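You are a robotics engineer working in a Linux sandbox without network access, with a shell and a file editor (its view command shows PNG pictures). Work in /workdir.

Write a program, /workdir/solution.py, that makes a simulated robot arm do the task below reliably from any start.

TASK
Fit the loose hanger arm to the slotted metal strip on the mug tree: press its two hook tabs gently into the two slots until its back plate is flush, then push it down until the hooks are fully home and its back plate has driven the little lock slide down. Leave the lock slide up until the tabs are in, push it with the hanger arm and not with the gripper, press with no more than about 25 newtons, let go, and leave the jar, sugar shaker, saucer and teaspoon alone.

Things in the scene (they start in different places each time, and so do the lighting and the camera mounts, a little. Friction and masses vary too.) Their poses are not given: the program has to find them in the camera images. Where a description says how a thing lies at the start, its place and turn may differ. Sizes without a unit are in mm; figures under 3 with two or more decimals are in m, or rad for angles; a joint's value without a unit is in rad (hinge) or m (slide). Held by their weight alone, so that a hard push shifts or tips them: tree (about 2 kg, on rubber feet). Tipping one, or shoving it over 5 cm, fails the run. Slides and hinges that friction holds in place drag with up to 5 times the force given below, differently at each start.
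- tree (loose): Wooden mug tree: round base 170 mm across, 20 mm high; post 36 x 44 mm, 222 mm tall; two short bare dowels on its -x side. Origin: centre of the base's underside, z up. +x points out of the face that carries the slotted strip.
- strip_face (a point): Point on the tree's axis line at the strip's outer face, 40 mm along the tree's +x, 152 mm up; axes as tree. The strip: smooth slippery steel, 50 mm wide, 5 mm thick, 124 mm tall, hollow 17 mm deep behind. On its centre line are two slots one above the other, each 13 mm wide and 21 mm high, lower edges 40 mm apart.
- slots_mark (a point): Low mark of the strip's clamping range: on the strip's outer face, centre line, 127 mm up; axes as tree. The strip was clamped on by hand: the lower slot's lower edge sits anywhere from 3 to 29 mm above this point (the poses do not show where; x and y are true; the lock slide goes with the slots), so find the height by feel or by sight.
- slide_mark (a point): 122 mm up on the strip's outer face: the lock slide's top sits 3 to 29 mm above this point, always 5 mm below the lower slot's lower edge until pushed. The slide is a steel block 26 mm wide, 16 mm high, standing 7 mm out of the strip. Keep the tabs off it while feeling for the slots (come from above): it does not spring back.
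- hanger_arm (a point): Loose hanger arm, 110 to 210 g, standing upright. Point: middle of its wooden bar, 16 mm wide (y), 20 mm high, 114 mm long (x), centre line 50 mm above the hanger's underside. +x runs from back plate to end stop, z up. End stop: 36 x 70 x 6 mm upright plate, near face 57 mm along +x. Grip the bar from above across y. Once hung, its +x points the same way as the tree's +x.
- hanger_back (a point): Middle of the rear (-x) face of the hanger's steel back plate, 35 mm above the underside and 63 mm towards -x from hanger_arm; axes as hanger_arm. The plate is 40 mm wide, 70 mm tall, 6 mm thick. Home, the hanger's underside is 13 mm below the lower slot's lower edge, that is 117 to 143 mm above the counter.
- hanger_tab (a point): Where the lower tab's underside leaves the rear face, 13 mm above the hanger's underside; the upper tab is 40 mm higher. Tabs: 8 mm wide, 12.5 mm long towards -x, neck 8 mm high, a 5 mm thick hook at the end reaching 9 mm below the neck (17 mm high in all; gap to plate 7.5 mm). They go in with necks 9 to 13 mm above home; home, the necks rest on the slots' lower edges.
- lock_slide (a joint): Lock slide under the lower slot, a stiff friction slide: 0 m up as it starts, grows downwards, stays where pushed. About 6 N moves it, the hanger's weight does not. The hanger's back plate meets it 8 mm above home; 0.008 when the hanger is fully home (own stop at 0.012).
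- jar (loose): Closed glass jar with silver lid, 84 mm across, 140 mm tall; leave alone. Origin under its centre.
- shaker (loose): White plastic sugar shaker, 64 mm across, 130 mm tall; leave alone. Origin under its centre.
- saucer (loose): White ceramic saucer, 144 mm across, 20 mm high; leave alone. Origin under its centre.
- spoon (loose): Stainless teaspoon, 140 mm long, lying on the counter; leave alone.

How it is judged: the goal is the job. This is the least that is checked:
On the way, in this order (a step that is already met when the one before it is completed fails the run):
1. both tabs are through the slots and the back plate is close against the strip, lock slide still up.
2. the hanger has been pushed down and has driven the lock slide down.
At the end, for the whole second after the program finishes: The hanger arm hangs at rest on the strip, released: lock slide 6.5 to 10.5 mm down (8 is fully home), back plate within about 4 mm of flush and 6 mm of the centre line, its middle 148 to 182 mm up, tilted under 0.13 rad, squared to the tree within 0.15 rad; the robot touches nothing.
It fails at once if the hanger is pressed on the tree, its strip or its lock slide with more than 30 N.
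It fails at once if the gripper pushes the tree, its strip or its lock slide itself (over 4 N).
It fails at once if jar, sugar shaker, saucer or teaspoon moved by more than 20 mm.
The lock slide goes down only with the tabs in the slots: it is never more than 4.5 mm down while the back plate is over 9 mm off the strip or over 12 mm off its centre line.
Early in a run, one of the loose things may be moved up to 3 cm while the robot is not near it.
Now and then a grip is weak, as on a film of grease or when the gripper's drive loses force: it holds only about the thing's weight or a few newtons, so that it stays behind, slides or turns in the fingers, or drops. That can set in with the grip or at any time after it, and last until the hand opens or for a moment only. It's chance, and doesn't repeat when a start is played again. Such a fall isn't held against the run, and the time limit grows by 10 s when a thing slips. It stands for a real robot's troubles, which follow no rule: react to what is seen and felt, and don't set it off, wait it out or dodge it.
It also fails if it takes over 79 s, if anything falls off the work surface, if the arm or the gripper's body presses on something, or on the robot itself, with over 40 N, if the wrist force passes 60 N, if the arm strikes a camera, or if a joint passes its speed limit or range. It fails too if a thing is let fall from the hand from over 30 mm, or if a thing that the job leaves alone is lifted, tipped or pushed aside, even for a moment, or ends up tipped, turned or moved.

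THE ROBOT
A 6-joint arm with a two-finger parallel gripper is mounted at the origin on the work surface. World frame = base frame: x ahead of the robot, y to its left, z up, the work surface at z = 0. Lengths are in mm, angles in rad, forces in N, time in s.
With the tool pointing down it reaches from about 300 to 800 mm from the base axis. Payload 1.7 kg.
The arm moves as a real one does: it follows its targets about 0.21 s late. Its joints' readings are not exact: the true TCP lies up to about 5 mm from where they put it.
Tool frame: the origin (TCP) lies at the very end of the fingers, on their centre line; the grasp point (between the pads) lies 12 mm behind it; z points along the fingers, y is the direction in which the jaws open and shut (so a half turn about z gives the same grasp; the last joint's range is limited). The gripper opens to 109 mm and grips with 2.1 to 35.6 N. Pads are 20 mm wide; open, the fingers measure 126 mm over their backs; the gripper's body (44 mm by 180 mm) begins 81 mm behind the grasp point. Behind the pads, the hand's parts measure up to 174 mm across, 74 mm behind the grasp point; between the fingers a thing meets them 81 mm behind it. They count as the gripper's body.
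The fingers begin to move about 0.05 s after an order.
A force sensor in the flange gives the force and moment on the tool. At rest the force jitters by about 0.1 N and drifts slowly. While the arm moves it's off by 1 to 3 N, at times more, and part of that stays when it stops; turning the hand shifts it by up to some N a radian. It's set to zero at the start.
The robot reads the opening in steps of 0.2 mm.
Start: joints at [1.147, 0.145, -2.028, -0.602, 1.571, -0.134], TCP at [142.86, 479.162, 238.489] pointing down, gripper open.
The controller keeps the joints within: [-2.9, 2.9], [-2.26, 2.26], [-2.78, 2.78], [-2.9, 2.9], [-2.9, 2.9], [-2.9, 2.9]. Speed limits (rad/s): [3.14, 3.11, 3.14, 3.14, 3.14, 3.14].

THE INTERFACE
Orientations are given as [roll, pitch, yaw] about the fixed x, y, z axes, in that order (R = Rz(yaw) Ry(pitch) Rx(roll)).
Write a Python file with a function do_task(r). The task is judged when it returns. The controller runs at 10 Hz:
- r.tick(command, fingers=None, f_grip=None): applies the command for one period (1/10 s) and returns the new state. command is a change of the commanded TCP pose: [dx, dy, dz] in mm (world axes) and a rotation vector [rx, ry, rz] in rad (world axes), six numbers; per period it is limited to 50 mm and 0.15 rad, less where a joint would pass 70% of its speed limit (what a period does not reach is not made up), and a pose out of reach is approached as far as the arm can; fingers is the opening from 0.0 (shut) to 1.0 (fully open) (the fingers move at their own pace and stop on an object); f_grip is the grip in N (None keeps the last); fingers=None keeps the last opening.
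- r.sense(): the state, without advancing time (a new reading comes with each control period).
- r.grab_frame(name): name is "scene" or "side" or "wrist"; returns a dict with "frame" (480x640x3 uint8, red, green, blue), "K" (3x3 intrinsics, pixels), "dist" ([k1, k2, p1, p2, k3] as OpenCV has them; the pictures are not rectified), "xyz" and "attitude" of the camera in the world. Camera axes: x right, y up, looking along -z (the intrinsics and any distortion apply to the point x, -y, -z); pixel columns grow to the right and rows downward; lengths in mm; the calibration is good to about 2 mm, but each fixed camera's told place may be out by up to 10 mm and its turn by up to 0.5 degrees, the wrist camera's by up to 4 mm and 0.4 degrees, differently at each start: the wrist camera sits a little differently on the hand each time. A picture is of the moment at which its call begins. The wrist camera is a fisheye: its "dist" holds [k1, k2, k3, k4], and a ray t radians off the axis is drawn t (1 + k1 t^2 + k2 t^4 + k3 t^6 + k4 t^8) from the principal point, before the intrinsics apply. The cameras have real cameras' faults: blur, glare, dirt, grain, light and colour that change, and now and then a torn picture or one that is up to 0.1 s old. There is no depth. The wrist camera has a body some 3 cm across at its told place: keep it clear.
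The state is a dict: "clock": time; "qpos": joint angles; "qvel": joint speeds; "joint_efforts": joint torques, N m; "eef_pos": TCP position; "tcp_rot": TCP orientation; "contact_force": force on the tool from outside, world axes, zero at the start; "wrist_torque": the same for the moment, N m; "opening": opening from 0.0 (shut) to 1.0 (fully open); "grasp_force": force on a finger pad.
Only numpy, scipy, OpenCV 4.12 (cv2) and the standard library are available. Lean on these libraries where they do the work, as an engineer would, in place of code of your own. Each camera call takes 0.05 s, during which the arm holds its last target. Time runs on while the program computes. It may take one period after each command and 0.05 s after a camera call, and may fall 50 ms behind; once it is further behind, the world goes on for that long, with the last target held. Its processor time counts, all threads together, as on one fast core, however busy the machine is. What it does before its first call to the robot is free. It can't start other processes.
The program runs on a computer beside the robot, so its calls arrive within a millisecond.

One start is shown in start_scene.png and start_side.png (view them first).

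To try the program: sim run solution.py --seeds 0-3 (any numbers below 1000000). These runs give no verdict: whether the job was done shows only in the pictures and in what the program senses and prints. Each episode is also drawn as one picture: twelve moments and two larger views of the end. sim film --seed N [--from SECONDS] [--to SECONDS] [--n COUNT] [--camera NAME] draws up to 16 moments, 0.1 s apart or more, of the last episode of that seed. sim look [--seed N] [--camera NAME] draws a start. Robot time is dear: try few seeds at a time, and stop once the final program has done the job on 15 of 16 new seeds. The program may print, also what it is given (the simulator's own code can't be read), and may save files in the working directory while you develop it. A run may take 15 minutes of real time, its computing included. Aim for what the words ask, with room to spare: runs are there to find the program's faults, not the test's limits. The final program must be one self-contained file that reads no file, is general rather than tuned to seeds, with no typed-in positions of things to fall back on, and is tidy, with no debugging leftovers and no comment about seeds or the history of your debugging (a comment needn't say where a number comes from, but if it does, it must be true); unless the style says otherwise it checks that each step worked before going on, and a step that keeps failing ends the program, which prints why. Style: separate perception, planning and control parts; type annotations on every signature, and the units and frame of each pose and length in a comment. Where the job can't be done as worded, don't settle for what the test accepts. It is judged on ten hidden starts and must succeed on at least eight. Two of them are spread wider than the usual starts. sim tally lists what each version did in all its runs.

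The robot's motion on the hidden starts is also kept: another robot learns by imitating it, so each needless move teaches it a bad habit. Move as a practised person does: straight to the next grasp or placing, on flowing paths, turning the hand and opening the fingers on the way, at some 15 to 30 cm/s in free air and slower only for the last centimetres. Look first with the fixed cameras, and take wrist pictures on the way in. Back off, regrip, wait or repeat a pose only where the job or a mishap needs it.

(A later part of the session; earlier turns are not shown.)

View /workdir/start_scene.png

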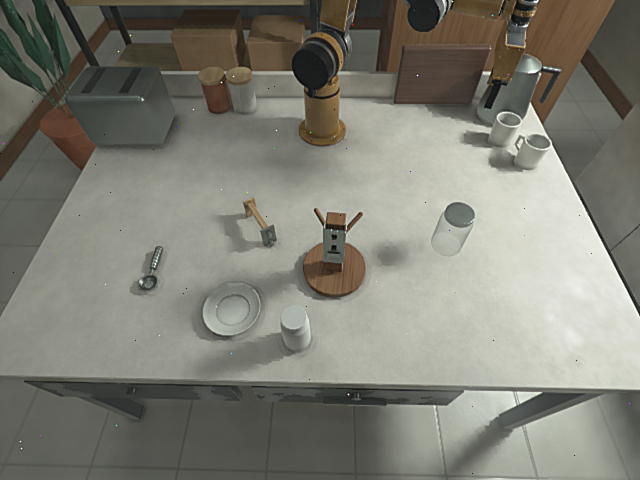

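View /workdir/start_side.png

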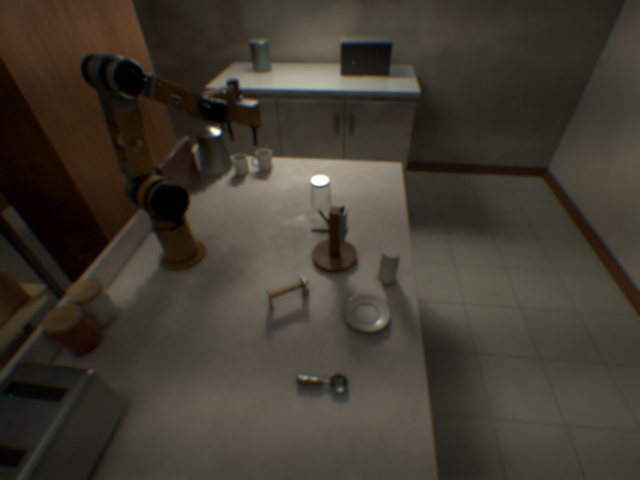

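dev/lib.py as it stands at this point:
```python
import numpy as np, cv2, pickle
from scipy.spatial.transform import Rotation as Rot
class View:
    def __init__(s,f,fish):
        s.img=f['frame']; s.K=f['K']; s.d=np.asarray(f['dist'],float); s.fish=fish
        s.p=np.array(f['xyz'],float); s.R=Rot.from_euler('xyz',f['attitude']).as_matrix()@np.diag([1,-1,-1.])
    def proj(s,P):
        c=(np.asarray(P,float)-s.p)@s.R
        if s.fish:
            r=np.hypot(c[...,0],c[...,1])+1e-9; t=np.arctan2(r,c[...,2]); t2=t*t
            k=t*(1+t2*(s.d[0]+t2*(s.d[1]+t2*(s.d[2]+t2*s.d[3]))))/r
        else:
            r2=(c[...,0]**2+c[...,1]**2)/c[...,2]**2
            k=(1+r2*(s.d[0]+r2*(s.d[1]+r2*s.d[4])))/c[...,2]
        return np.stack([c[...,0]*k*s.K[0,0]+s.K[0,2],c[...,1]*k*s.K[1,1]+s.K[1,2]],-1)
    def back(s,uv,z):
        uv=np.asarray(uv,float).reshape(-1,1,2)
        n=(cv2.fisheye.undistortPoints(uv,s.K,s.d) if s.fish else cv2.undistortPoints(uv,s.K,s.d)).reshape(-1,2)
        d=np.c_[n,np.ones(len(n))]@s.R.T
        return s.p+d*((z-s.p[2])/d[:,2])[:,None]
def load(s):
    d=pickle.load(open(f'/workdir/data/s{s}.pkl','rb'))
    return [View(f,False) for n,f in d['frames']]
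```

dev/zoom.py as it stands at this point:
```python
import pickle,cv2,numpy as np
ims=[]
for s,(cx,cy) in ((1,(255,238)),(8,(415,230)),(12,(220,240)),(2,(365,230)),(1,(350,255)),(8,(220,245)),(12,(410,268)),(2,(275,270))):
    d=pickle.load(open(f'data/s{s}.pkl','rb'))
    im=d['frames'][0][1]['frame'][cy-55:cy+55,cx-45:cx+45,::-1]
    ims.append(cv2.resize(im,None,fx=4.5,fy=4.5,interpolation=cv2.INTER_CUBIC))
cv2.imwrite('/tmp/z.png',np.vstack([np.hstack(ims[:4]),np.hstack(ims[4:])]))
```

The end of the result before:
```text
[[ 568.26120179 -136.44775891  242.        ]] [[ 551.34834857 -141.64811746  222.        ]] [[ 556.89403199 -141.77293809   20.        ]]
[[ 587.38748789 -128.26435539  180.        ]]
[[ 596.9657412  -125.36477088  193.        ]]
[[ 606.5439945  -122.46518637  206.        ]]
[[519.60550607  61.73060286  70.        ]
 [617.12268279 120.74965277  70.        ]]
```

```bash
cd /workdir; cat > dev/ex1.py <<'E'
import pickle, numpy as np
from scipy.spatial.transform import Rotation as Rot
def do_task(r):
    log=[]; frames=[]
    s=r.sense(); C={'p':s['eef_pos'].copy(),'R':Rot.from_euler('xyz',s['tcp_rot'])}
    def tick(p,R,**k):
        s=r.tick(list(p-C['p'])+list((R*C['R'].inv()).as_rotvec()),**k); C['p']=p.copy(); C['R']=R
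        log.append((s,p.copy(),R.as_quat())); return s
    def go(p,yaw,T,pitch=0,hold=5,snap=None,**k):
        p=np.array(p,float); p0=C['p'].copy(); R0=C['R']; R1=Rot.from_euler('xyz',[np.pi,pitch,yaw]); rv=(R1*R0.inv()).as_rotvec()
        n=int(T*10)
        for i in range(1,n+1):
            u=i/n; u=u*u*(3-2*u); tick(p0+(p-p0)*u,Rot.from_rotvec(rv*u)*R0,**k)
            if snap and i%3==0: shot(snap)
        for i in range(hold): tick(p,R1,**k)
    def shot(tag,cams=('wrist',)):
        for c in cams: s=r.sense(); frames.append((tag,c,r.grab_frame(c),s))
    T=np.array([557,-141.8,0]); ty=np.radians(22.5); ex=np.array([np.cos(ty),np.sin(ty),0]); ey=np.array([-ex[1],ex[0],0]); ez=np.array([0,0,1.])
    H=np.array([568.4,91.2,0]); hy=np.radians(31.2); hx=np.array([np.cos(hy),np.sin(hy),0])
    shot('start',('scene','side'))
    go(H-30*hx+[0,0,200],hy,2.5,snap='mv',fingers=.55); shot('h200')
    go(H-30*hx+[0,0,110],hy,1); shot('h110')
    go(H-30*hx+[0,0,39],hy,1); shot('h39')
    go(H-30*hx+[0,0,39],hy,.5,fingers=0,f_grip=35); shot('grip')
    go(H-30*hx+[0,0,200],hy,1.5); shot('lift',('wrist','scene','side'))
    for tag,(x,y,z,p) in dict(a=(130,100,240,0),b=(110,50,240,0),c=(100,0,250,0),d=(100,0,210,0),e=(100,0,180,0),f=(130,0,220,.35),g=(110,40,200,.35)).items():
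        go(T+x*ex+y*ey+z*ez,ty,1.2,pitch=p,hold=6); shot(tag,('wrist','scene','side'))
    pickle.dump((log,frames),open('/workdir/data/ex1.pkl','wb'))
E
sim run dev/ex1.py --seeds 1; ls pics
cat > dev/v1.py <<'E'
from lib import *
log,fr=pickle.load(open('../data/ex1.pkl','rb'))
ims=[]
for t,c,f,s in fr:
    if c=='wrist' and t!='mv':
        im=f['frame'][40:360,120:520,::-1].copy(); cv2.putText(im,t,(3,15),0,.6,(0,0,255)); ims.append(im)
cv2.imwrite('/tmp/z.png',np.vstack([np.hstack(ims[i*4:i*4+4]) for i in range(3)]))
np.set_printoptions(precision=2,suppress=True,linewidth=200)
for s,p,q in log[::2]: print(round(s['clock'],2),p,s['eef_pos']-p,s['contact_force'],s['wrist_torque']*100,round(s['opening']*109,1),round(s['grasp_force'],1))
E
cd dev; python3 v1.py
```

View /tmp/z.png

```text
seed 1: ran (24.8 s)
  peaks (forces smoothed over 0.04 s; joint_speed as a share of its limit): {'wrist_N': 2.18, 'joint_speed': 0.3}
seed 1 drawn, picture: /workdir/pics/film_21_1.png
1 run
film_21_1.png
look_1.png
look_2.png
look_3.png
look_4.png
look_5.png
0.2 [144.54 476.86 237.48] [-1.87  1.89  0.18] [-0.09 -0.08 -0.18] [ 0.08 -0.43 -0.66] 105.7 0.0
0.4 [158.57 462.72 236.16] [-13.29  13.5    0.73] [-0.14  0.59  0.85] [3.48 1.9  0.37] 76.5 0.0
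0.65 [184.28 436.82 233.74] [-23.02  23.78   2.68] [-0.47  1.03 -0.96] [3.22 2.38 0.84] 60.1 0.0
0.9 [219.2  401.64 230.45] [-27.78  28.96   3.51] [-0.48  0.7   0.1 ] [-0.36 -0.4   1.79] 60.0 0.0
1.1 [260.88 359.64 226.53] [-40.08  41.8    4.7 ] [-2.45  0.46 -0.26] [1.98 2.22 0.87] 60.0 0.0
1.35 [306.87 313.31 222.2 ] [-42.17  44.2    5.2 ] [-1.41  0.32  0.69] [2.31 3.02 0.87] 60.0 0.0
1.6 [354.7  265.12 217.7 ] [-38.64  40.96   5.79] [-2.04  1.85 -1.85] [-1.94 -0.91  0.73] 60.0 0.0
1.8 [401.91 217.55 213.26] [-48.11  48.28   6.75] [-2.97  1.29  1.63] [0.11 3.18 1.05] 60.0 0.0
2.05 [446.06 173.07 209.1 ] [-43.9   42.38   5.11] [-2.19  0.29  0.34] [1.17 3.43 0.43] 60.0 0.0
2.3 [484.67 134.17 205.47] [-34.43  32.76   4.25] [-0.34  0.03  0.27] [-2.98 -0.68  0.94] 60.0 0.0
2.5 [515.29 103.31 202.58] [-33.33  32.22   5.2 ] [-1.42  0.61  0.13] [-1.12  2.06  1.68] 60.0 0.0
2.75 [535.47  82.99 200.68] [-20.16  20.28   4.33] [-2.46 -0.72  1.4 ] [-0.5   1.3   0.65] 60.0 0.0
3.0 [542.74  75.66 200.  ] [-6.49  7.06  1.55] [-3.25 -0.86 -0.16] [-2.86 -0.07  0.19] 60.0 0.0
3.2 [542.74  75.66 200.  ] [-1.13  1.78  1.05] [-2.09 -0.23 -0.36] [-1.    1.41  0.87] 60.0 0.0
3.4 [542.74  75.66 200.  ] [-0.09  0.84  1.11] [-2.79 -0.26  0.34] [0.2  0.28 0.52] 60.0 0.0
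3.65 [542.74  75.66 197.48] [0.13 0.54 3.4 ] [-2.73 -0.04 -0.29] [-0.09  1.61  1.09] 60.0 0.0
3.85 [542.74  75.66 180.56] [ 1.22  0.47 17.37] [-2.17  0.05  0.08] [-0.68 -0.65  0.78] 60.0 0.0
4.05 [542.74  75.66 155.  ] [ 0.93  0.43 25.94] [-2.33  0.41  0.64] [-0.25  1.15  0.19] 60.0 0.0
4.25 [542.74  75.66 129.44] [ 0.89  0.41 26.92] [-2.49 -1.55 -0.03] [-0.13  0.73 -0.31] 60.0 0.0
4.45 [542.74  75.66 112.52] [ 0.51  0.4  18.88] [-2.71 -0.76  0.81] [-0.11  0.7  -0.17] 60.0 0.0
4.65 [542.74  75.66 110.  ] [0.02 0.39 4.96] [-1.82 -1.27  0.44] [-0.36  0.55  0.37] 60.0 0.0
4.85 [542.74  75.66 110.  ] [0.4  0.44 1.82] [-2.06 -0.32  0.59] [-0.12  0.78 -0.21] 60.0 0.0
5.05 [542.74  75.66 110.  ] [0.46 0.45 1.52] [-2.59 -0.55  0.64] [0.1  0.4  0.02] 60.0 0.0
5.3 [542.74  75.66 102.62] [0.47 0.45 7.91] [-2.48 -0.66  0.89] [-0.62  0.35  0.62] 60.0 0.0
5.5 [542.74  75.66  85.01] [ 0.6   0.47 17.67] [-2.56 -1.1   0.63] [-0.98  0.73  0.22] 60.0 0.0
5.7 [542.74  75.66  63.99] [ 0.29  0.47 21.27] [-2.88 -0.93 -0.19] [-0.28  0.58  0.25] 60.0 0.0
5.9 [542.74  75.66  46.38] [-0.04  0.45 18.4 ] [-3.15  0.12  0.09] [0.81 0.36 0.31] 60.0 0.0
6.1 [542.74  75.66  39.  ] [-0.2   0.44  9.04] [-2.68 -0.09  0.24] [-0.81  1.19  0.24] 60.0 0.0
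6.3 [542.74  75.66  39.  ] [-0.05  0.45  2.02] [-2.61 -0.41 -0.13] [-0.5   1.32  1.05] 60.0 0.0
6.5 [542.74  75.66  39.  ] [0.38 0.45 1.55] [-2.69 -0.52  0.26] [-0.    1.41  0.56] 60.0 0.0
6.75 [542.74  75.66  39.  ] [0.28 0.45 1.08] [-2.42 -0.26  0.4 ] [-0.43  1.03  0.66] 56.6 0.0
6.95 [542.74  75.66  39.  ] [0.21 0.47 0.91] [-2.45 -0.15  0.26] [0.05 1.06 0.73] 27.4 0.0
7.15 [542.74  75.66  39.  ] [0.23 0.42 0.9 ] [-2.17 -0.41  0.6 ] [0.22 1.21 0.76] 15.9 35.0
7.35 [542.74  75.66  39.  ] [0.26 0.41 0.94] [-2.29 -0.61  0.38] [0.36 0.62 0.37] 15.9 35.0
7.55 [542.74  75.66  39.  ] [0.24 0.41 0.92] [-2.17 -0.43  0.44] [0.06 0.84 0.79] 15.9 35.0
7.8 [542.74  75.66  41.05] [ 0.24  0.41 -1.14] [-2.33 -0.42  0.76] [-0.54  0.9   0.16] 15.9 35.0
8.0 [542.74  75.66  55.74] [ -0.28   0.4  -15.01] [-2.41 -0.3  -1.48] [-1.37  1.69 -0.77] 15.9 35.0
8.2 [542.74  75.66  80.74] [ -0.75   0.39 -24.8 ] [-2.27  0.86 -2.93] [-1.21  1.53  0.27] 15.9 35.0
8.4 [542.74  75.66 111.46] [ -2.5    0.37 -31.89] [-1.79 -0.58 -1.74] [-0.57  4.63  0.64] 15.9 35.0
8.6 [542.74  75.66 143.33] [ -2.07   0.37 -33.8 ] [-3.17  1.04 -2.89] [-0.74  1.88  0.48] 15.9 35.0
8.8 [542.74  75.66 171.76] [ -1.79   0.36 -30.91] [-2.11 -1.18 -2.14] [-0.85  2.14 -0.48] 15.9 35.0
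9.0 [542.74  75.66 192.18] [ -1.67   0.37 -23.25] [-2.56 -1.08 -2.39] [-0.83  2.38 -0.03] 15.9 35.0
9.2 [542.74  75.66 200.  ] [ -1.64   0.4  -10.74] [-1.93 -0.17 -1.  ] [-0.72  3.07  0.13] 15.9 35.0
9.4 [542.74  75.66 200.  ] [-0.52  0.43 -1.55] [-2.65 -0.41 -2.27] [-0.97  2.08  0.73] 15.9 35.0
9.6 [542.74  75.66 200.  ] [-0.32  0.43 -0.4 ] [-2.34 -0.36 -1.79] [-0.98  3.14  0.16] 15.9 35.0
9.95 [544.63  74.18 200.79] [-1.77  1.89 -0.16] [-2.96 -0.55 -2.02] [-0.81  2.67  0.63] 15.9 35.0
10.15 [557.75  63.89 206.25] [-11.42   9.9   -2.06] [-2.72 -0.4  -0.89] [0.69 5.72 0.42] 15.9 35.0
10.35 [578.89  47.33 215.05] [-19.48  16.4   -5.17] [-2.41 -0.84 -1.3 ] [ 1.   4.1 -0.2] 15.9 35.0
10.55 [602.69  28.67 224.95] [-23.2   19.2   -7.53] [-2.98 -1.52 -2.6 ] [-0.59  4.15  0.96] 15.9 35.0
10.75 [623.82  12.11 233.75] [-21.33  17.7   -6.71] [-3.06  0.18 -2.68] [-1.86  2.35  0.43] 15.9 35.0
10.95 [636.95   1.82 239.21] [-14.1   11.77  -3.79] [-2.5   0.55 -0.36] [-2.17  1.36  0.66] 15.9 35.0
11.15 [638.84   0.34 240.  ] [-3.5   3.16  0.25] [-2.63 -0.67 -2.05] [-2.77  0.1   0.15] 15.9 35.0
11.35 [638.84   0.34 240.  ] [-0.51  0.93  0.85] [-2.94 -0.12 -1.92] [-1.19  2.39  0.03] 15.9 35.0
11.55 [638.84   0.34 240.  ] [0.   0.7  1.06] [-2.92 -0.37 -1.52] [-0.94  2.35 -0.22] 15.9 35.0
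11.9 [638.85  -0.72 240.  ] [0.16 1.46 0.88] [-3.23 -0.28 -1.67] [-0.1   3.63 -0.35] 15.9 35.0
12.1 [638.94  -8.08 240.  ] [0.1  7.03 0.87] [-2.53  0.22 -2.27] [ 0.97  2.09 -0.32] 15.9 35.0
12.3 [639.08 -19.92 240.  ] [ 0.06 11.7   0.84] [-2.53  0.13 -0.92] [0.98 1.05 0.57] 15.9 35.0
12.5 [639.25 -33.26 240.  ] [ 0.06 13.54  0.85] [-3.55  0.24 -0.53] [-0.29  1.88  0.63] 15.9 35.0
12.7 [639.39 -45.1  240.  ] [ 0.08 12.46  0.86] [-3.37 -0.18 -0.29] [-1.16  2.69  0.75] 15.9 35.0
12.9 [639.48 -52.45 240.  ] [0.1  8.41 0.81] [-1.59  0.21 -1.59] [-1.65  1.73  0.63] 15.9 35.0
13.1 [639.49 -53.51 240.  ] [0.16 2.47 0.82] [-3.13  0.17 -1.53] [-2.1   2.66  0.16] 15.9 35.0
13.3 [639.49 -53.51 240.  ] [0.18 0.77 0.84] [-3.03  0.27 -1.29] [-1.12  2.16  0.59] 15.9 35.0
13.5 [639.49 -53.51 240.  ] [0.19 0.52 0.86] [-3.03  0.   -1.34] [-0.4   1.92  0.79] 15.9 35.0
13.85 [639.69 -54.5  240.2 ] [-0.01  1.35  0.65] [-2.86  0.23 -1.74] [-0.35  2.13  0.76] 15.9 35.0
14.05 [641.04 -61.33 241.56] [-1.06  6.58 -0.41] [-2.81 -0.11 -1.26] [1.17 2.26 0.69] 15.9 35.0
14.25 [643.21 -72.33 243.76] [-1.84 10.92 -1.2 ] [-3.08 -0.45 -0.51] [ 0.38  2.52 -0.28] 15.9 35.0
14.45 [645.67 -84.72 246.24] [-2.2  12.65 -1.62] [-4.03  0.88 -2.11] [-0.61  2.82  0.87] 15.9 35.0
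14.65 [647.84 -95.72 248.44] [-2.   11.67 -1.44] [-2.96 -0.48 -1.45] [-0.57  2.09  0.97] 15.9 35.0
14.85 [ 649.19 -102.55  249.8 ] [-1.28  7.91 -0.74] [-3.07  0.19 -0.89] [-1.48  2.14  1.18] 15.9 35.0
15.05 [ 649.39 -103.53  250.  ] [-0.22  2.39  0.34] [-3.26 -0.06 -1.7 ] [-2.05  2.13  0.38] 15.9 35.0
15.25 [ 649.39 -103.53  250.  ] [0.12 0.85 0.74] [-3.08 -0.17 -2.01] [-0.92  2.55  0.36] 15.9 35.0
15.45 [ 649.39 -103.53  250.  ] [0.2  0.64 0.85] [-3.02 -0.5  -1.78] [-0.69  2.76  0.01] 15.9 35.0
15.8 [ 649.39 -103.53  249.21] [0.2  0.48 1.6 ] [-3.03 -0.28 -2.05] [-0.49  3.57 -0.37] 15.9 35.0
16.0 [ 649.39 -103.53  243.75] [0.16 0.48 6.19] [-3.18 -0.8  -1.49] [-0.37  3.08 -0.68] 15.9 35.0
16.2 [ 649.39 -103.53  234.95] [ 0.75  0.34 10.46] [-3.84 -0.12 -1.04] [-0.34  1.58 -0.35] 15.9 35.0
16.4 [ 649.39 -103.53  225.05] [ 0.28  0.48 10.76] [-3.01 -0.36 -1.14] [-0.42  1.93 -0.79] 15.9 35.0
16.6 [ 649.39 -103.53  216.25] [0.21 0.49 9.83] [-3.11 -0.33 -1.47] [-0.01  0.88  0.22] 15.9 35.0
16.8 [ 649.39 -103.53  210.79] [0.16 0.48 6.75] [-3.03 -0.51 -1.34] [-0.91  1.1  -0.51] 15.9 35.0
17.0 [ 649.39 -103.53  210.  ] [0.14 0.49 2.32] [-3.11 -0.44 -0.97] [-0.55  2.19 -0.64] 15.9 35.0
17.2 [ 649.39 -103.53  210.  ] [0.25 0.43 1.2 ] [-2.95 -0.33 -1.24] [-1.17  1.37  0.16] 15.9 35.0
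17.4 [ 649.39 -103.53  210.  ] [0.25 0.45 1.03] [-3.01 -0.4  -1.11] [-0.25  2.01 -0.07] 15.9 35.0
17.75 [ 649.39 -103.53  209.41] [0.23 0.47 1.47] [-2.79 -0.44 -0.95] [-0.76  1.73  0.05] 15.9 35.0
17.95 [ 649.39 -103.53  205.31] [0.29 0.45 4.66] [-3.12 -0.15 -1.19] [-0.74  2.18  0.44] 15.9 35.0
18.15 [ 649.39 -103.53  198.72] [0.24 0.45 7.14] [-2.69 -0.44 -1.15] [-0.82  0.95 -0.76] 15.9 35.0
18.35 [ 649.39 -103.53  191.28] [0.2  0.46 8.13] [-2.7  -0.24 -0.83] [-0.83  1.15  0.5 ] 15.9 35.0
18.55 [ 649.39 -103.53  184.69] [0.19 0.46 7.53] [-3.29 -0.42 -0.75] [-0.83  1.81 -0.63] 15.9 35.0
18.75 [ 649.39 -103.53  180.59] [0.14 0.39 5.24] [-2.85 -0.81 -0.79] [-1.14  1.74 -0.76] 15.9 35.0
18.95 [ 649.39 -103.53  180.  ] [0.11 0.41 1.92] [-2.59 -0.73 -1.52] [-0.96  1.35 -1.12] 15.9 35.0
19.15 [ 649.39 -103.53  180.  ] [0.22 0.37 1.12] [-2.86 -1.03 -1.43] [-0.78  1.49 -0.61] 15.9 35.0
19.35 [ 649.39 -103.53  180.  ] [0.22 0.39 0.99] [-2.86 -0.69 -1.32] [-0.42  1.41 -1.01] 15.9 35.0
19.7 [ 649.93 -103.31  180.79] [-0.34  0.19  0.06] [-2.81 -1.09 -1.11] [-0.84  1.66 -0.88] 15.9 35.0
19.9 [ 653.72 -101.74  186.25] [-4.64 -2.92 -5.68] [-3.33 -0.47 -1.99] [-2.62  3.83 -0.25] 15.9 35.0
20.1 [659.81 -99.21 195.05] [-6.46 -5.1  -8.61] [-3.6   0.18 -2.62] [ 1.02 -0.38 -0.41] 15.9 35.0
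20.3 [666.68 -96.37 204.95] [ -6.94  -5.55 -10.15] [-3.2  -0.51 -2.42] [ 3.43 -6.74 -0.08] 15.9 35.0
20.5 [672.77 -93.84 213.75] [-5.84 -5.28 -9.32] [-2.3   0.04 -1.76] [  6.25 -15.52   0.17] 15.9 35.0
20.7 [676.56 -92.28 219.21] [-3.43 -4.29 -6.46] [-1.57 -0.07 -0.52] [  9.31 -22.73   0.33] 15.9 35.0
20.9 [677.1  -92.05 220.  ] [-0.38 -2.79 -2.55] [-2.43 -1.32 -1.88] [ 11.37 -26.51   0.04] 15.9 35.0
21.1 [677.1  -92.05 220.  ] [-0.1  -1.4  -0.48] [-1.96 -0.48 -1.36] [ 12.12 -26.93  -0.31] 15.9 35.0
21.3 [677.1  -92.05 220.  ] [ 0.12 -0.13  1.  ] [-1.89 -0.14 -1.35] [ 12.   -27.39  -0.55] 15.9 35.0
21.65 [676.44 -91.47 219.61] [ 0.83 -0.19  1.24] [-2.02 -0.08 -1.19] [ 11.78 -27.49  -0.32] 15.9 35.0
21.85 [671.83 -87.47 216.88] [ 4.38 -3.31  2.37] [-1.27 -0.86  0.19] [  9.75 -30.77   0.93] 15.9 35.0
22.05 [664.4  -81.03 212.48] [ 6.65 -5.98  2.34] [-1.1  -0.86 -0.93] [ 10.59 -28.68  -0.32] 15.9 35.0
22.25 [656.03 -73.77 207.52] [ 8.41 -6.93  5.69] [-0.67 -0.27 -0.6 ] [ 11.27 -28.62  -0.33] 15.9 35.0
22.45 [648.6  -67.33 203.12] [ 7.7  -6.28  5.39] [-1.44 -0.53 -0.88] [ 11.12 -26.97  -0.17] 15.9 35.0
22.65 [643.98 -63.33 200.39] [ 5.28 -4.02  4.  ] [-2.2  -0.82 -0.36] [ 11.61 -27.78  -0.49] 15.9 35.0
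22.85 [643.32 -62.75 200.  ] [ 1.58 -0.79  1.81] [-1.33 -0.15 -0.94] [ 12.79 -28.12  -0.4 ] 15.9 35.0
23.05 [643.32 -62.75 200.  ] [0.47 0.18 0.97] [-1.86  0.31 -0.88] [ 12.65 -28.22   1.03] 15.9 35.0
23.25 [643.32 -62.75 200.  ] [0.26 0.29 0.74] [-1.78 -0.1  -0.49] [ 11.43 -28.44   0.17] 15.9 35.0
```

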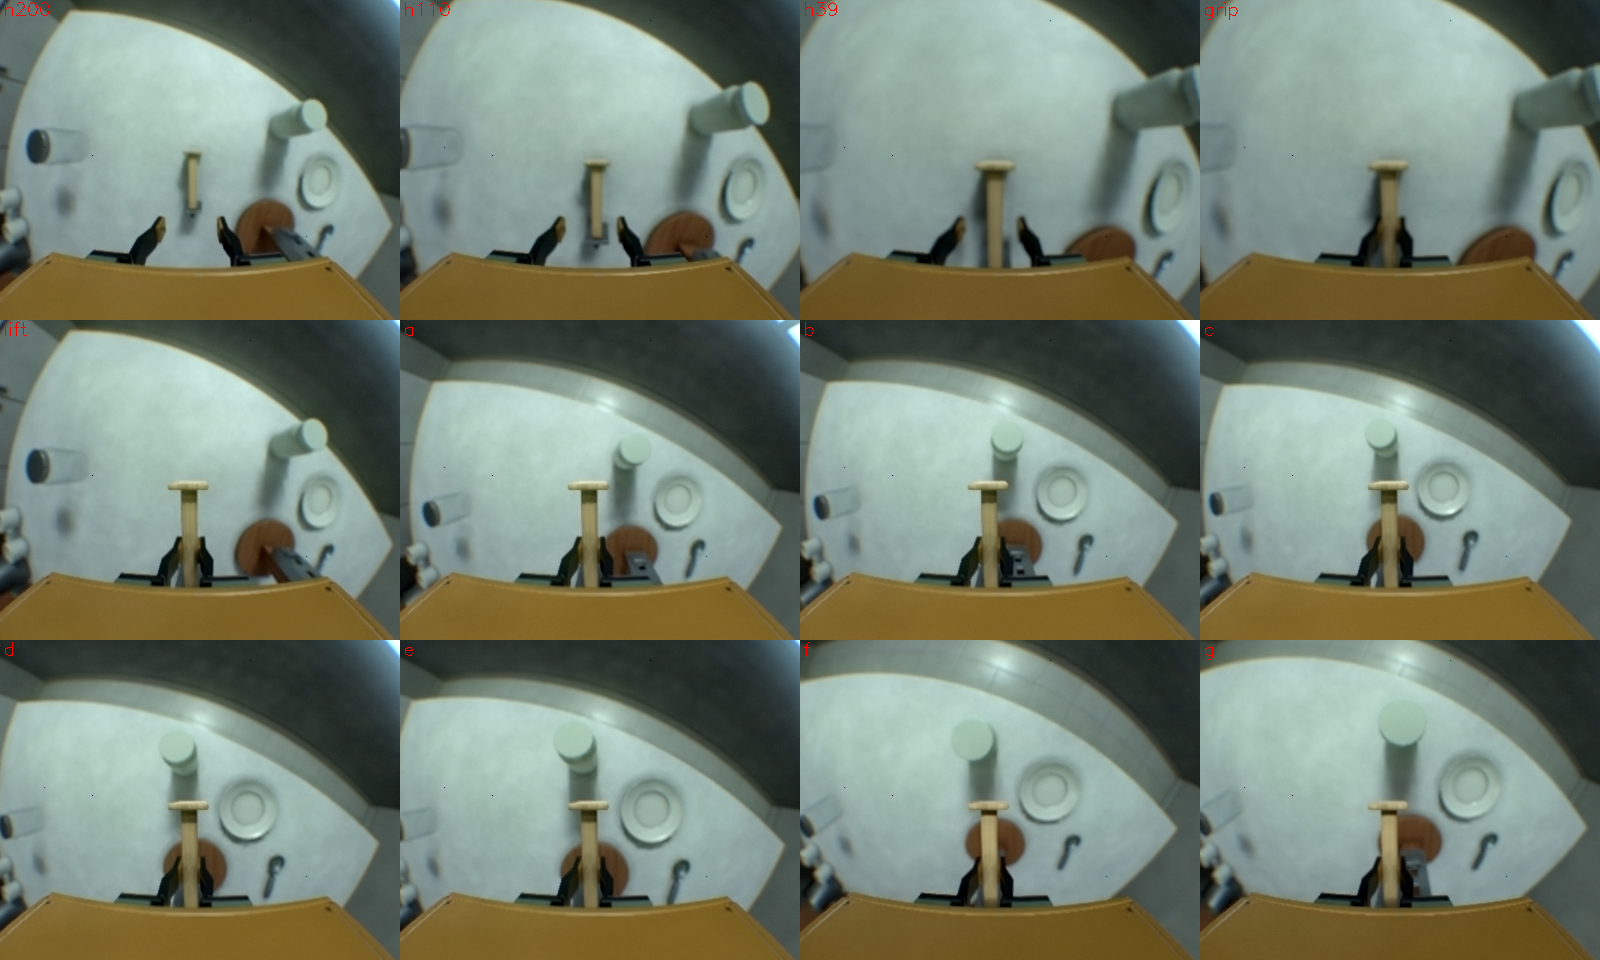

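```bash
cd /workdir/dev; cat > v2.py <<'E'
from lib import *
log,fr=pickle.load(open('../data/ex1.pkl','rb'))
D={(t,c):f for t,c,f,s in fr}
def crop(t,c,x,y,w=100): return cv2.resize(np.clip(D[t,c]['frame'][y-w//2:y+w//2,x-w//2:x+w//2,::-1]*1.3,0,255).astype(np.uint8),(400,400),interpolation=cv2.INTER_CUBIC)
ims=[crop('a','wrist',345,265),crop('b','wrist',335,265),crop('g','wrist',330,255),crop('h110','wrist',318,245,120),
crop('b','scene',270,225,140),crop('d','scene',262,225,140),crop('e','scene',262,225,140),crop('f','scene',262,225,140),
crop('b','side',335,260,140),crop('d','side',335,260,140),crop('e','side',335,260,140),crop('lift','wrist',310,250,120)]
cv2.imwrite('/tmp/z.png',np.vstack([np.hstack(ims[i*4:i*4+4]) for i in range(3)]))
ims=[f['frame'][:,:,::-1] for t,c,f,s in fr if t=='mv']
cv2.imwrite('/tmp/z2.png',np.vstack([np.hstack([x[60:340,140:540] for x in ims[i*4:i*4+4]]) for i in range(2)]))
E
python3 v2.py
```

View /tmp/z.png

View /tmp/z2.png

View /workdir/pics/film_21_1.png

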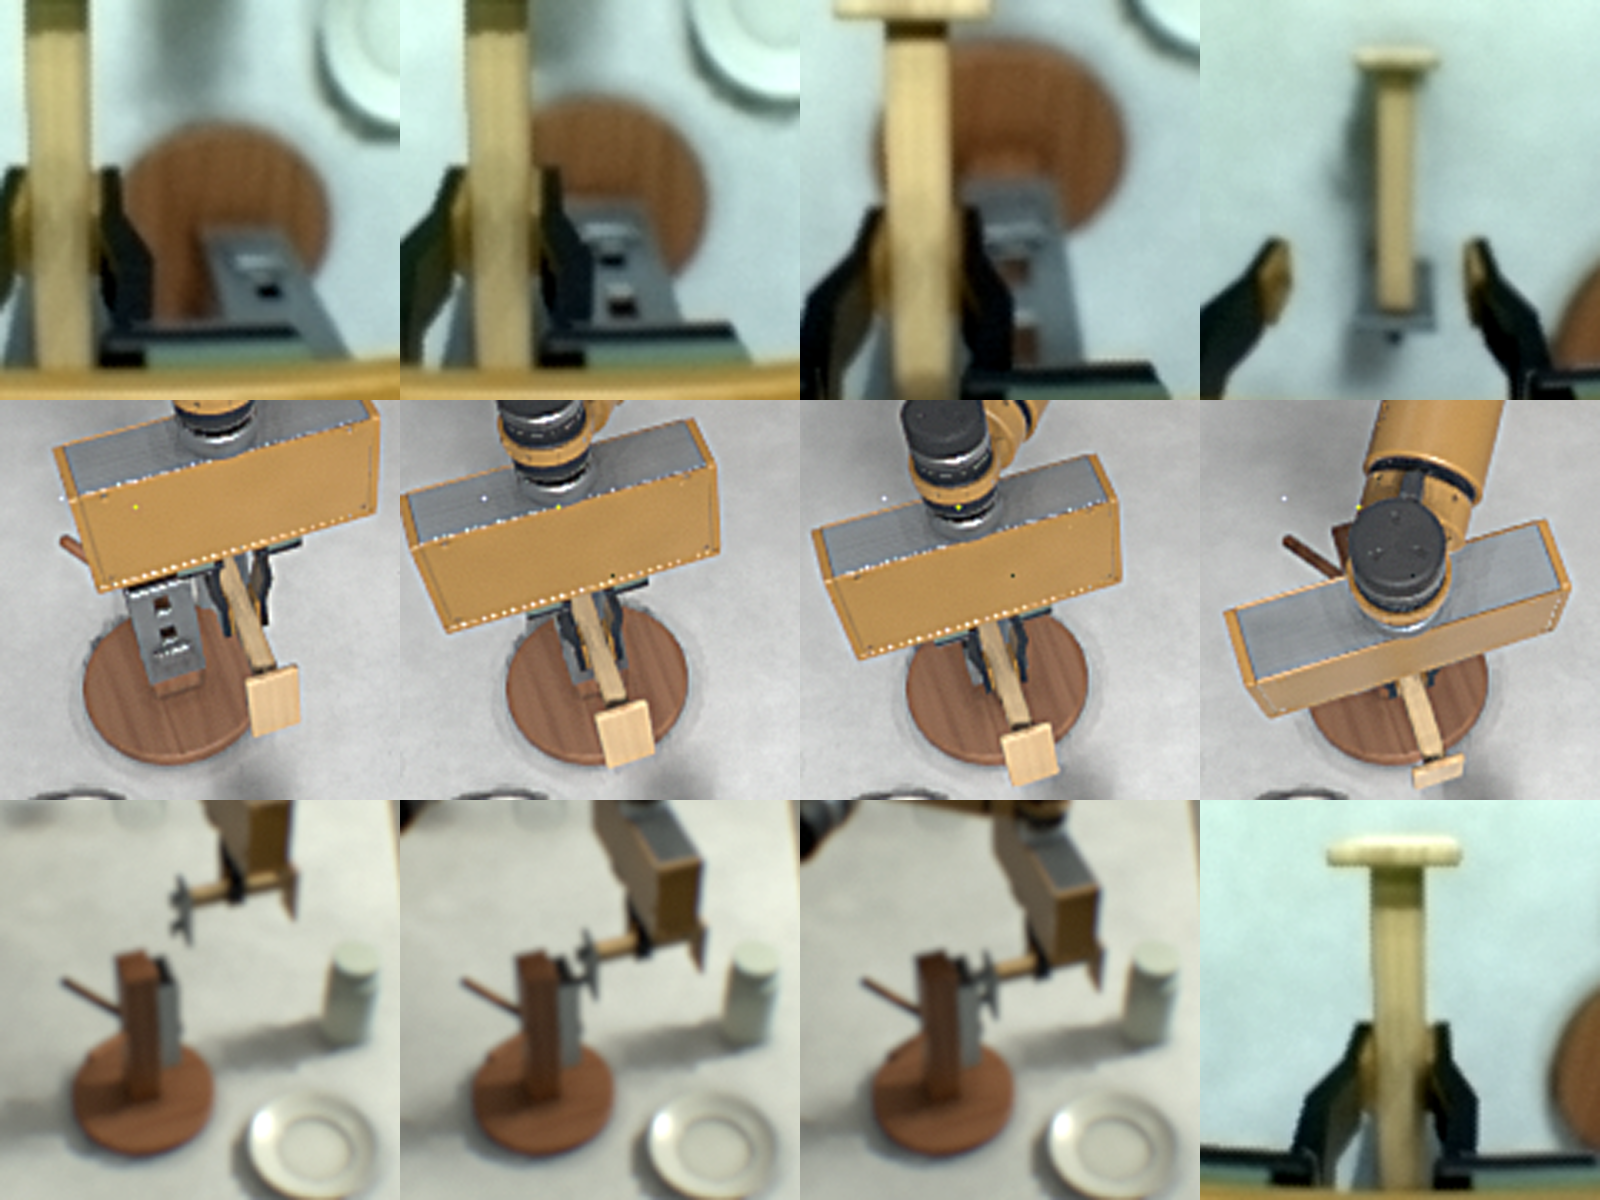

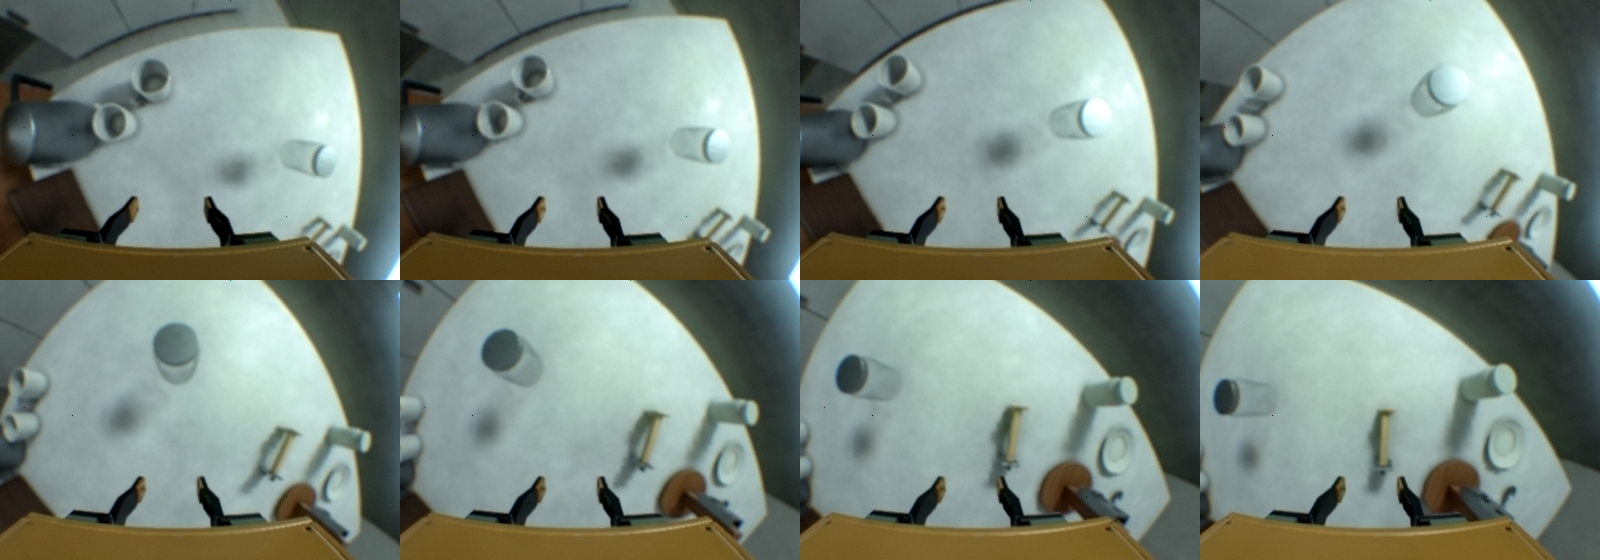

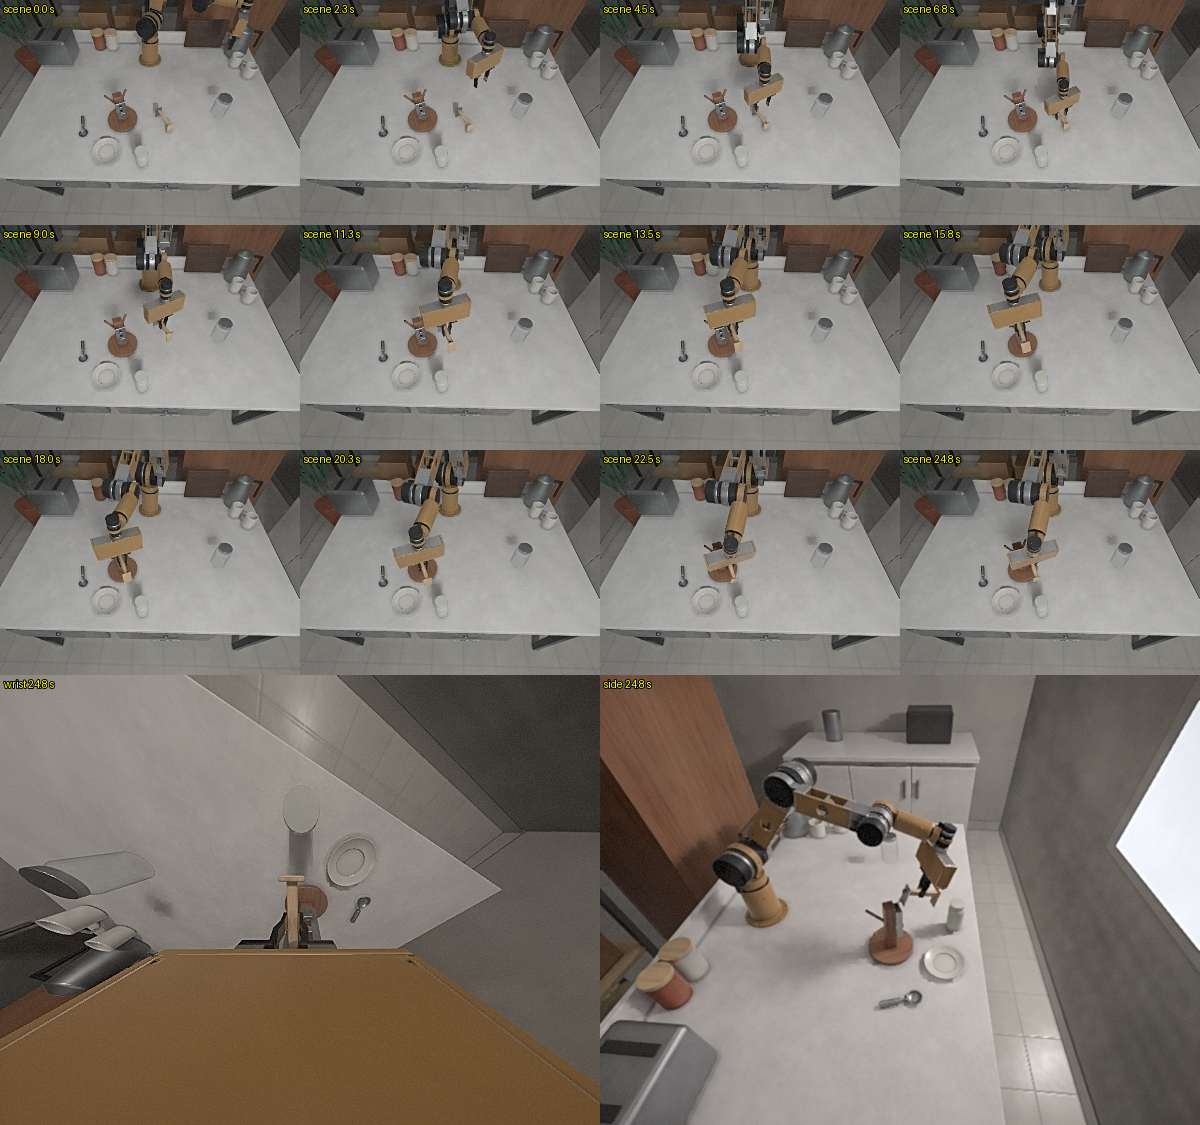

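```bash
cd /workdir; cat > dev/perc.py <<'E'
from __future__ import annotations

from dataclasses import dataclass, field
from typing import Any, Callable, Iterator, Sequence

import cv2
import numpy as np
from scipy.spatial.transform import Rotation

cv2.setNumThreads(1)
Array = np.ndarray

def pose(xyz=(0, 0, 0), rpy=(0, 0, 0)):
    matrix = np.eye(4)
    matrix[:3, :3] = Rotation.from_euler("xyz", rpy).as_matrix()
    matrix[:3, 3] = xyz
    return matrix

def twist(step):
    matrix = np.eye(4)
    matrix[:3, :3] = cv2.Rodrigues(np.asarray(step[3:6], float))[0]
    matrix[:3, 3] = step[:3]
    return matrix

def inverse(frame):
    return np.linalg.inv(frame)

def apply(frame, points):
    return np.asarray(points, float) @ frame[:3, :3].T + frame[:3, 3]

def yaw_of(frame):
    return float(np.arctan2(frame[1, 0], frame[0, 0]))

def wrap(angle):
    return (angle + np.pi) % (2 * np.pi) - np.pi

NOTHING, WOOD, STEEL, HOLLOW, HAND = range(5)

@dataclass
class Part:
    x: tuple
    y: tuple
    z: tuple
    material: int
    round: bool = False
    on_strip: bool = False

G=dict(post=242., top=71., bottom=-53., base=20.)

def tree_parts(slot):
    def strip(x, y, z, material=STEEL):
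        return Part(x, y, (slot + z[0], slot + z[1]), material, on_strip=True)
    t,b=G['top'],G['bottom']
    return [
        Part((-85, 85), (-85, 85), (2, G['base']), WOOD, round=True),
        Part((-18, 18), (-22, 22), (20, G['post']), WOOD),
        strip((35, 40), (-25, -6.5), (b, t)), strip((35, 40), (6.5, 25), (b, t)),
        strip((35, 40), (-6.5, 6.5), (b, 0)), strip((35, 40), (-6.5, 6.5), (21, 40)),
        strip((35, 40), (-6.5, 6.5), (61, t)),
        strip((18, 35), (-25, -21), (b, t)), strip((18, 35), (21, 25), (b, t)),
        strip((18, 34.9), (-21, 21), (b+1, t-7), HOLLOW),
        strip((40, 47), (-13, 13), (-21, -5)),
    ]

HANGER_PARTS = [
    Part((-57, 57), (-8, 8), (-10, 10), WOOD),
    Part((57, 63), (-18, 18), (-50, 20), WOOD),
    Part((-63, -57), (-20, 20), (-50, 20), STEEL),
    Part((-75.5, -63), (-4, 4), (-44, -29), STEEL),
    Part((-75.5, -63), (-4, 4), (-4, 11), STEEL),
]

def hand_parts(gap):
    half = gap / 2
    parts = [Part((-25, 25), (-93, 93), (-165, -91), HAND), Part((-45, 45), (-45, 45), (-330, -165), HAND)]
    for side in (-1, 1):
        for x, y, z in ((12, (0, 11), (-30, 2)), (12, (0, 18), (-80, -30)), (19, (-2, 36), (-91, -80))):
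            parts.append(Part((-x, x), tuple(sorted(side * (half + v) for v in y)), z, HAND))
    return parts

@dataclass
class Body:
    frame: Array
    parts: list

def cast(origin, rays, bodies):
    depth = np.full(len(rays), np.inf, np.float32)
    material = np.zeros(len(rays), np.uint8)
    owner = np.full(len(rays), -1)
    for index, body in enumerate(bodies):
        start = apply(inverse(body.frame), origin).astype(np.float32)
        along = (body.frame[:3, :3].T @ rays.T).astype(np.float32)
        along[np.abs(along) < 1e-7] = 1e-7
        for part in body.parts:
            bounds = np.array([part.x, part.y, part.z], np.float32) - start[:, None]
            first, second = bounds[:, :1] / along, bounds[:, 1:] / along
            enter, leave = np.minimum(first, second).max(0), np.maximum(first, second).min(0)
            if part.round:
                flat = along[0] ** 2 + along[1] ** 2
                middle = -(start[:2] @ along[:2]) / flat
                chord = middle ** 2 - (start[:2] @ start[:2] - part.x[1] ** 2) / flat
                half = np.sqrt(np.maximum(chord, 0))
                enter, leave = np.maximum(enter, middle - half), np.minimum(leave, middle + half)
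            hit = (enter < leave) & (enter > 0) & (enter < depth)
            depth[hit], material[hit], owner[hit] = enter[hit], part.material, index
    return depth, material, owner

def outline(parts, spacing):
    points, tangents, on_strip = [], [], []
    for part in parts:
        if part.material == HOLLOW: continue
        before = len(points)
        if part.round:
            for angle in np.arange(0, 2 * np.pi, 2 * spacing / part.x[1]):
                for z in part.z:
                    points.append((part.x[1] * np.cos(angle), part.x[1] * np.sin(angle), z))
                    tangents.append((-np.sin(angle), np.cos(angle), 0))
        else:
            bounds = (part.x, part.y, part.z)
            for axis in range(3):
                low, high = bounds[axis]
                count = int(round((high - low) / spacing))
                stops = list(bounds)
                stops[axis] = low + (np.arange(count) + 0.5) * (high - low) / max(count,1)
                for point in __import__('itertools').product(*stops):
                    points.append(point)
                    tangents.append(np.eye(3)[axis])
        on_strip += [part.on_strip] * (len(points) - before)
    return np.array(points, float), np.array(tangents, float), np.array(on_strip)

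class View:
    def __init__(self, name, shot, tool=None, gap=0.0, velocity=None):
        self.name = name
        self.matrix, self.dist = np.asarray(shot["K"], float), np.asarray(shot["dist"], float)
        self.told = pose(shot["xyz"], shot["attitude"]) @ np.diag([1.0, -1.0, -1.0, 1.0])
        self.tool, self.gap = tool, gap
        self.velocity = np.zeros(6) if velocity is None else velocity
        self.raw = shot["frame"]
        image = cv2.GaussianBlur(shot["frame"].astype(np.float32), (0, 0), 0.7)
        sample = image[100:280:6, 160:480:6].reshape(-1, 3)
        balance = np.median((sample[:, 0] + 1) / (sample[:, 2] + 1))
        self.red, self.blue = image[..., 0].copy(), image[..., 2] * balance
        self.warm = self.red - self.blue

    def project(self, local):
        x, y, z = local[..., 0], local[..., 1], local[..., 2]
        radius = np.hypot(x, y) + 1e-9
        if self.name == "wrist":
            angle = np.arctan2(radius, z)
            drawn = angle * np.polyval([*self.dist[::-1], 1], angle ** 2)
        else:
            slope = radius / z
            drawn = slope * np.polyval([*self.dist[[4, 1, 0]], 1], slope ** 2)
        return local[..., :2] * (drawn / radius)[..., None] * np.diag(self.matrix)[:2] + self.matrix[:2, 2]

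    def rays(self, pixels):
        undistort = cv2.fisheye.undistortPoints if self.name == "wrist" else cv2.undistortPoints
        flat = undistort(np.asarray(pixels, float).reshape(-1, 1, 2), self.matrix, self.dist).reshape(-1, 2)
        rays = np.c_[flat, np.ones(len(flat))]
        return rays / np.linalg.norm(rays, axis=1, keepdims=True)

    def woodness(self):
        return np.clip((np.log((np.maximum(self.red,0) + 8) / (self.blue + 8)) - 0.10) / 0.20, 0, 1)

def match(view, camera, body, others, reach, step):
    """returns score, world shift"""
    corners = np.array([(x, y, z) for p in body.parts for x in p.x for y in p.y for z in p.z])
    pixels = view.project(apply(inverse(camera) @ body.frame, corners))
E
cat > dev/t3.py <<'E'
from perc import *
import pickle
log,fr=pickle.load(open('../data/ex1.pkl','rb'))
D={(t,c):(f,s) for t,c,f,s in fr}
def draw(t,c,x,y,w):
    f,s=D[t,c]; v=View(c,f); tool=pose(s['eef_pos'],s['tcp_rot'])
    k=530/w
    im=cv2.resize(np.clip(f['frame'][y-w//2:y+w//2,x-w//2:x+w//2,::-1]*1.3,0,255).astype(np.uint8),(530,530),interpolation=cv2.INTER_CUBIC)
    U,V=np.meshgrid((np.arange(530)+.5)/k-.5+x-w//2,(np.arange(530)+.5)/k-.5+y-w//2)
    rays=v.rays(np.stack([U,V],-1))@v.told[:3,:3].T
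    H=pose((568.4,91.2,50),(0,0,np.radians(31.2)))
    if t not in('h110','h200','h39','start'):
        g=D['grip','wrist'][1]; H=tool@inverse(pose(g['eef_pos'],g['tcp_rot']))@H
    d,m,o=cast(v.told[:3,3],rays,[Body(pose((557,-141.8,0),(0,0,np.radians(22.5))),tree_parts(143)),Body(H,HANGER_PARTS),Body(tool,hand_parts(s['opening']*109))])
    m=m.reshape(530,530); e=(m!=np.roll(m,1,0))|(m!=np.roll(m,1,1)); im[e]=(0,0,255); return im
ims=[draw('a','wrist',335,255,140),draw('b','wrist',335,255,140),draw('h110','wrist',318,255,160),draw('start','scene',260,238,110),draw('b','scene',270,225,140),draw('b','side',335,260,140)]
cv2.imwrite('/tmp/z.png',np.vstack([np.hstack(ims[i*3:i*3+3]) for i in range(2)]))
E
cd dev; python3 t3.py
```

View /tmp/z.png

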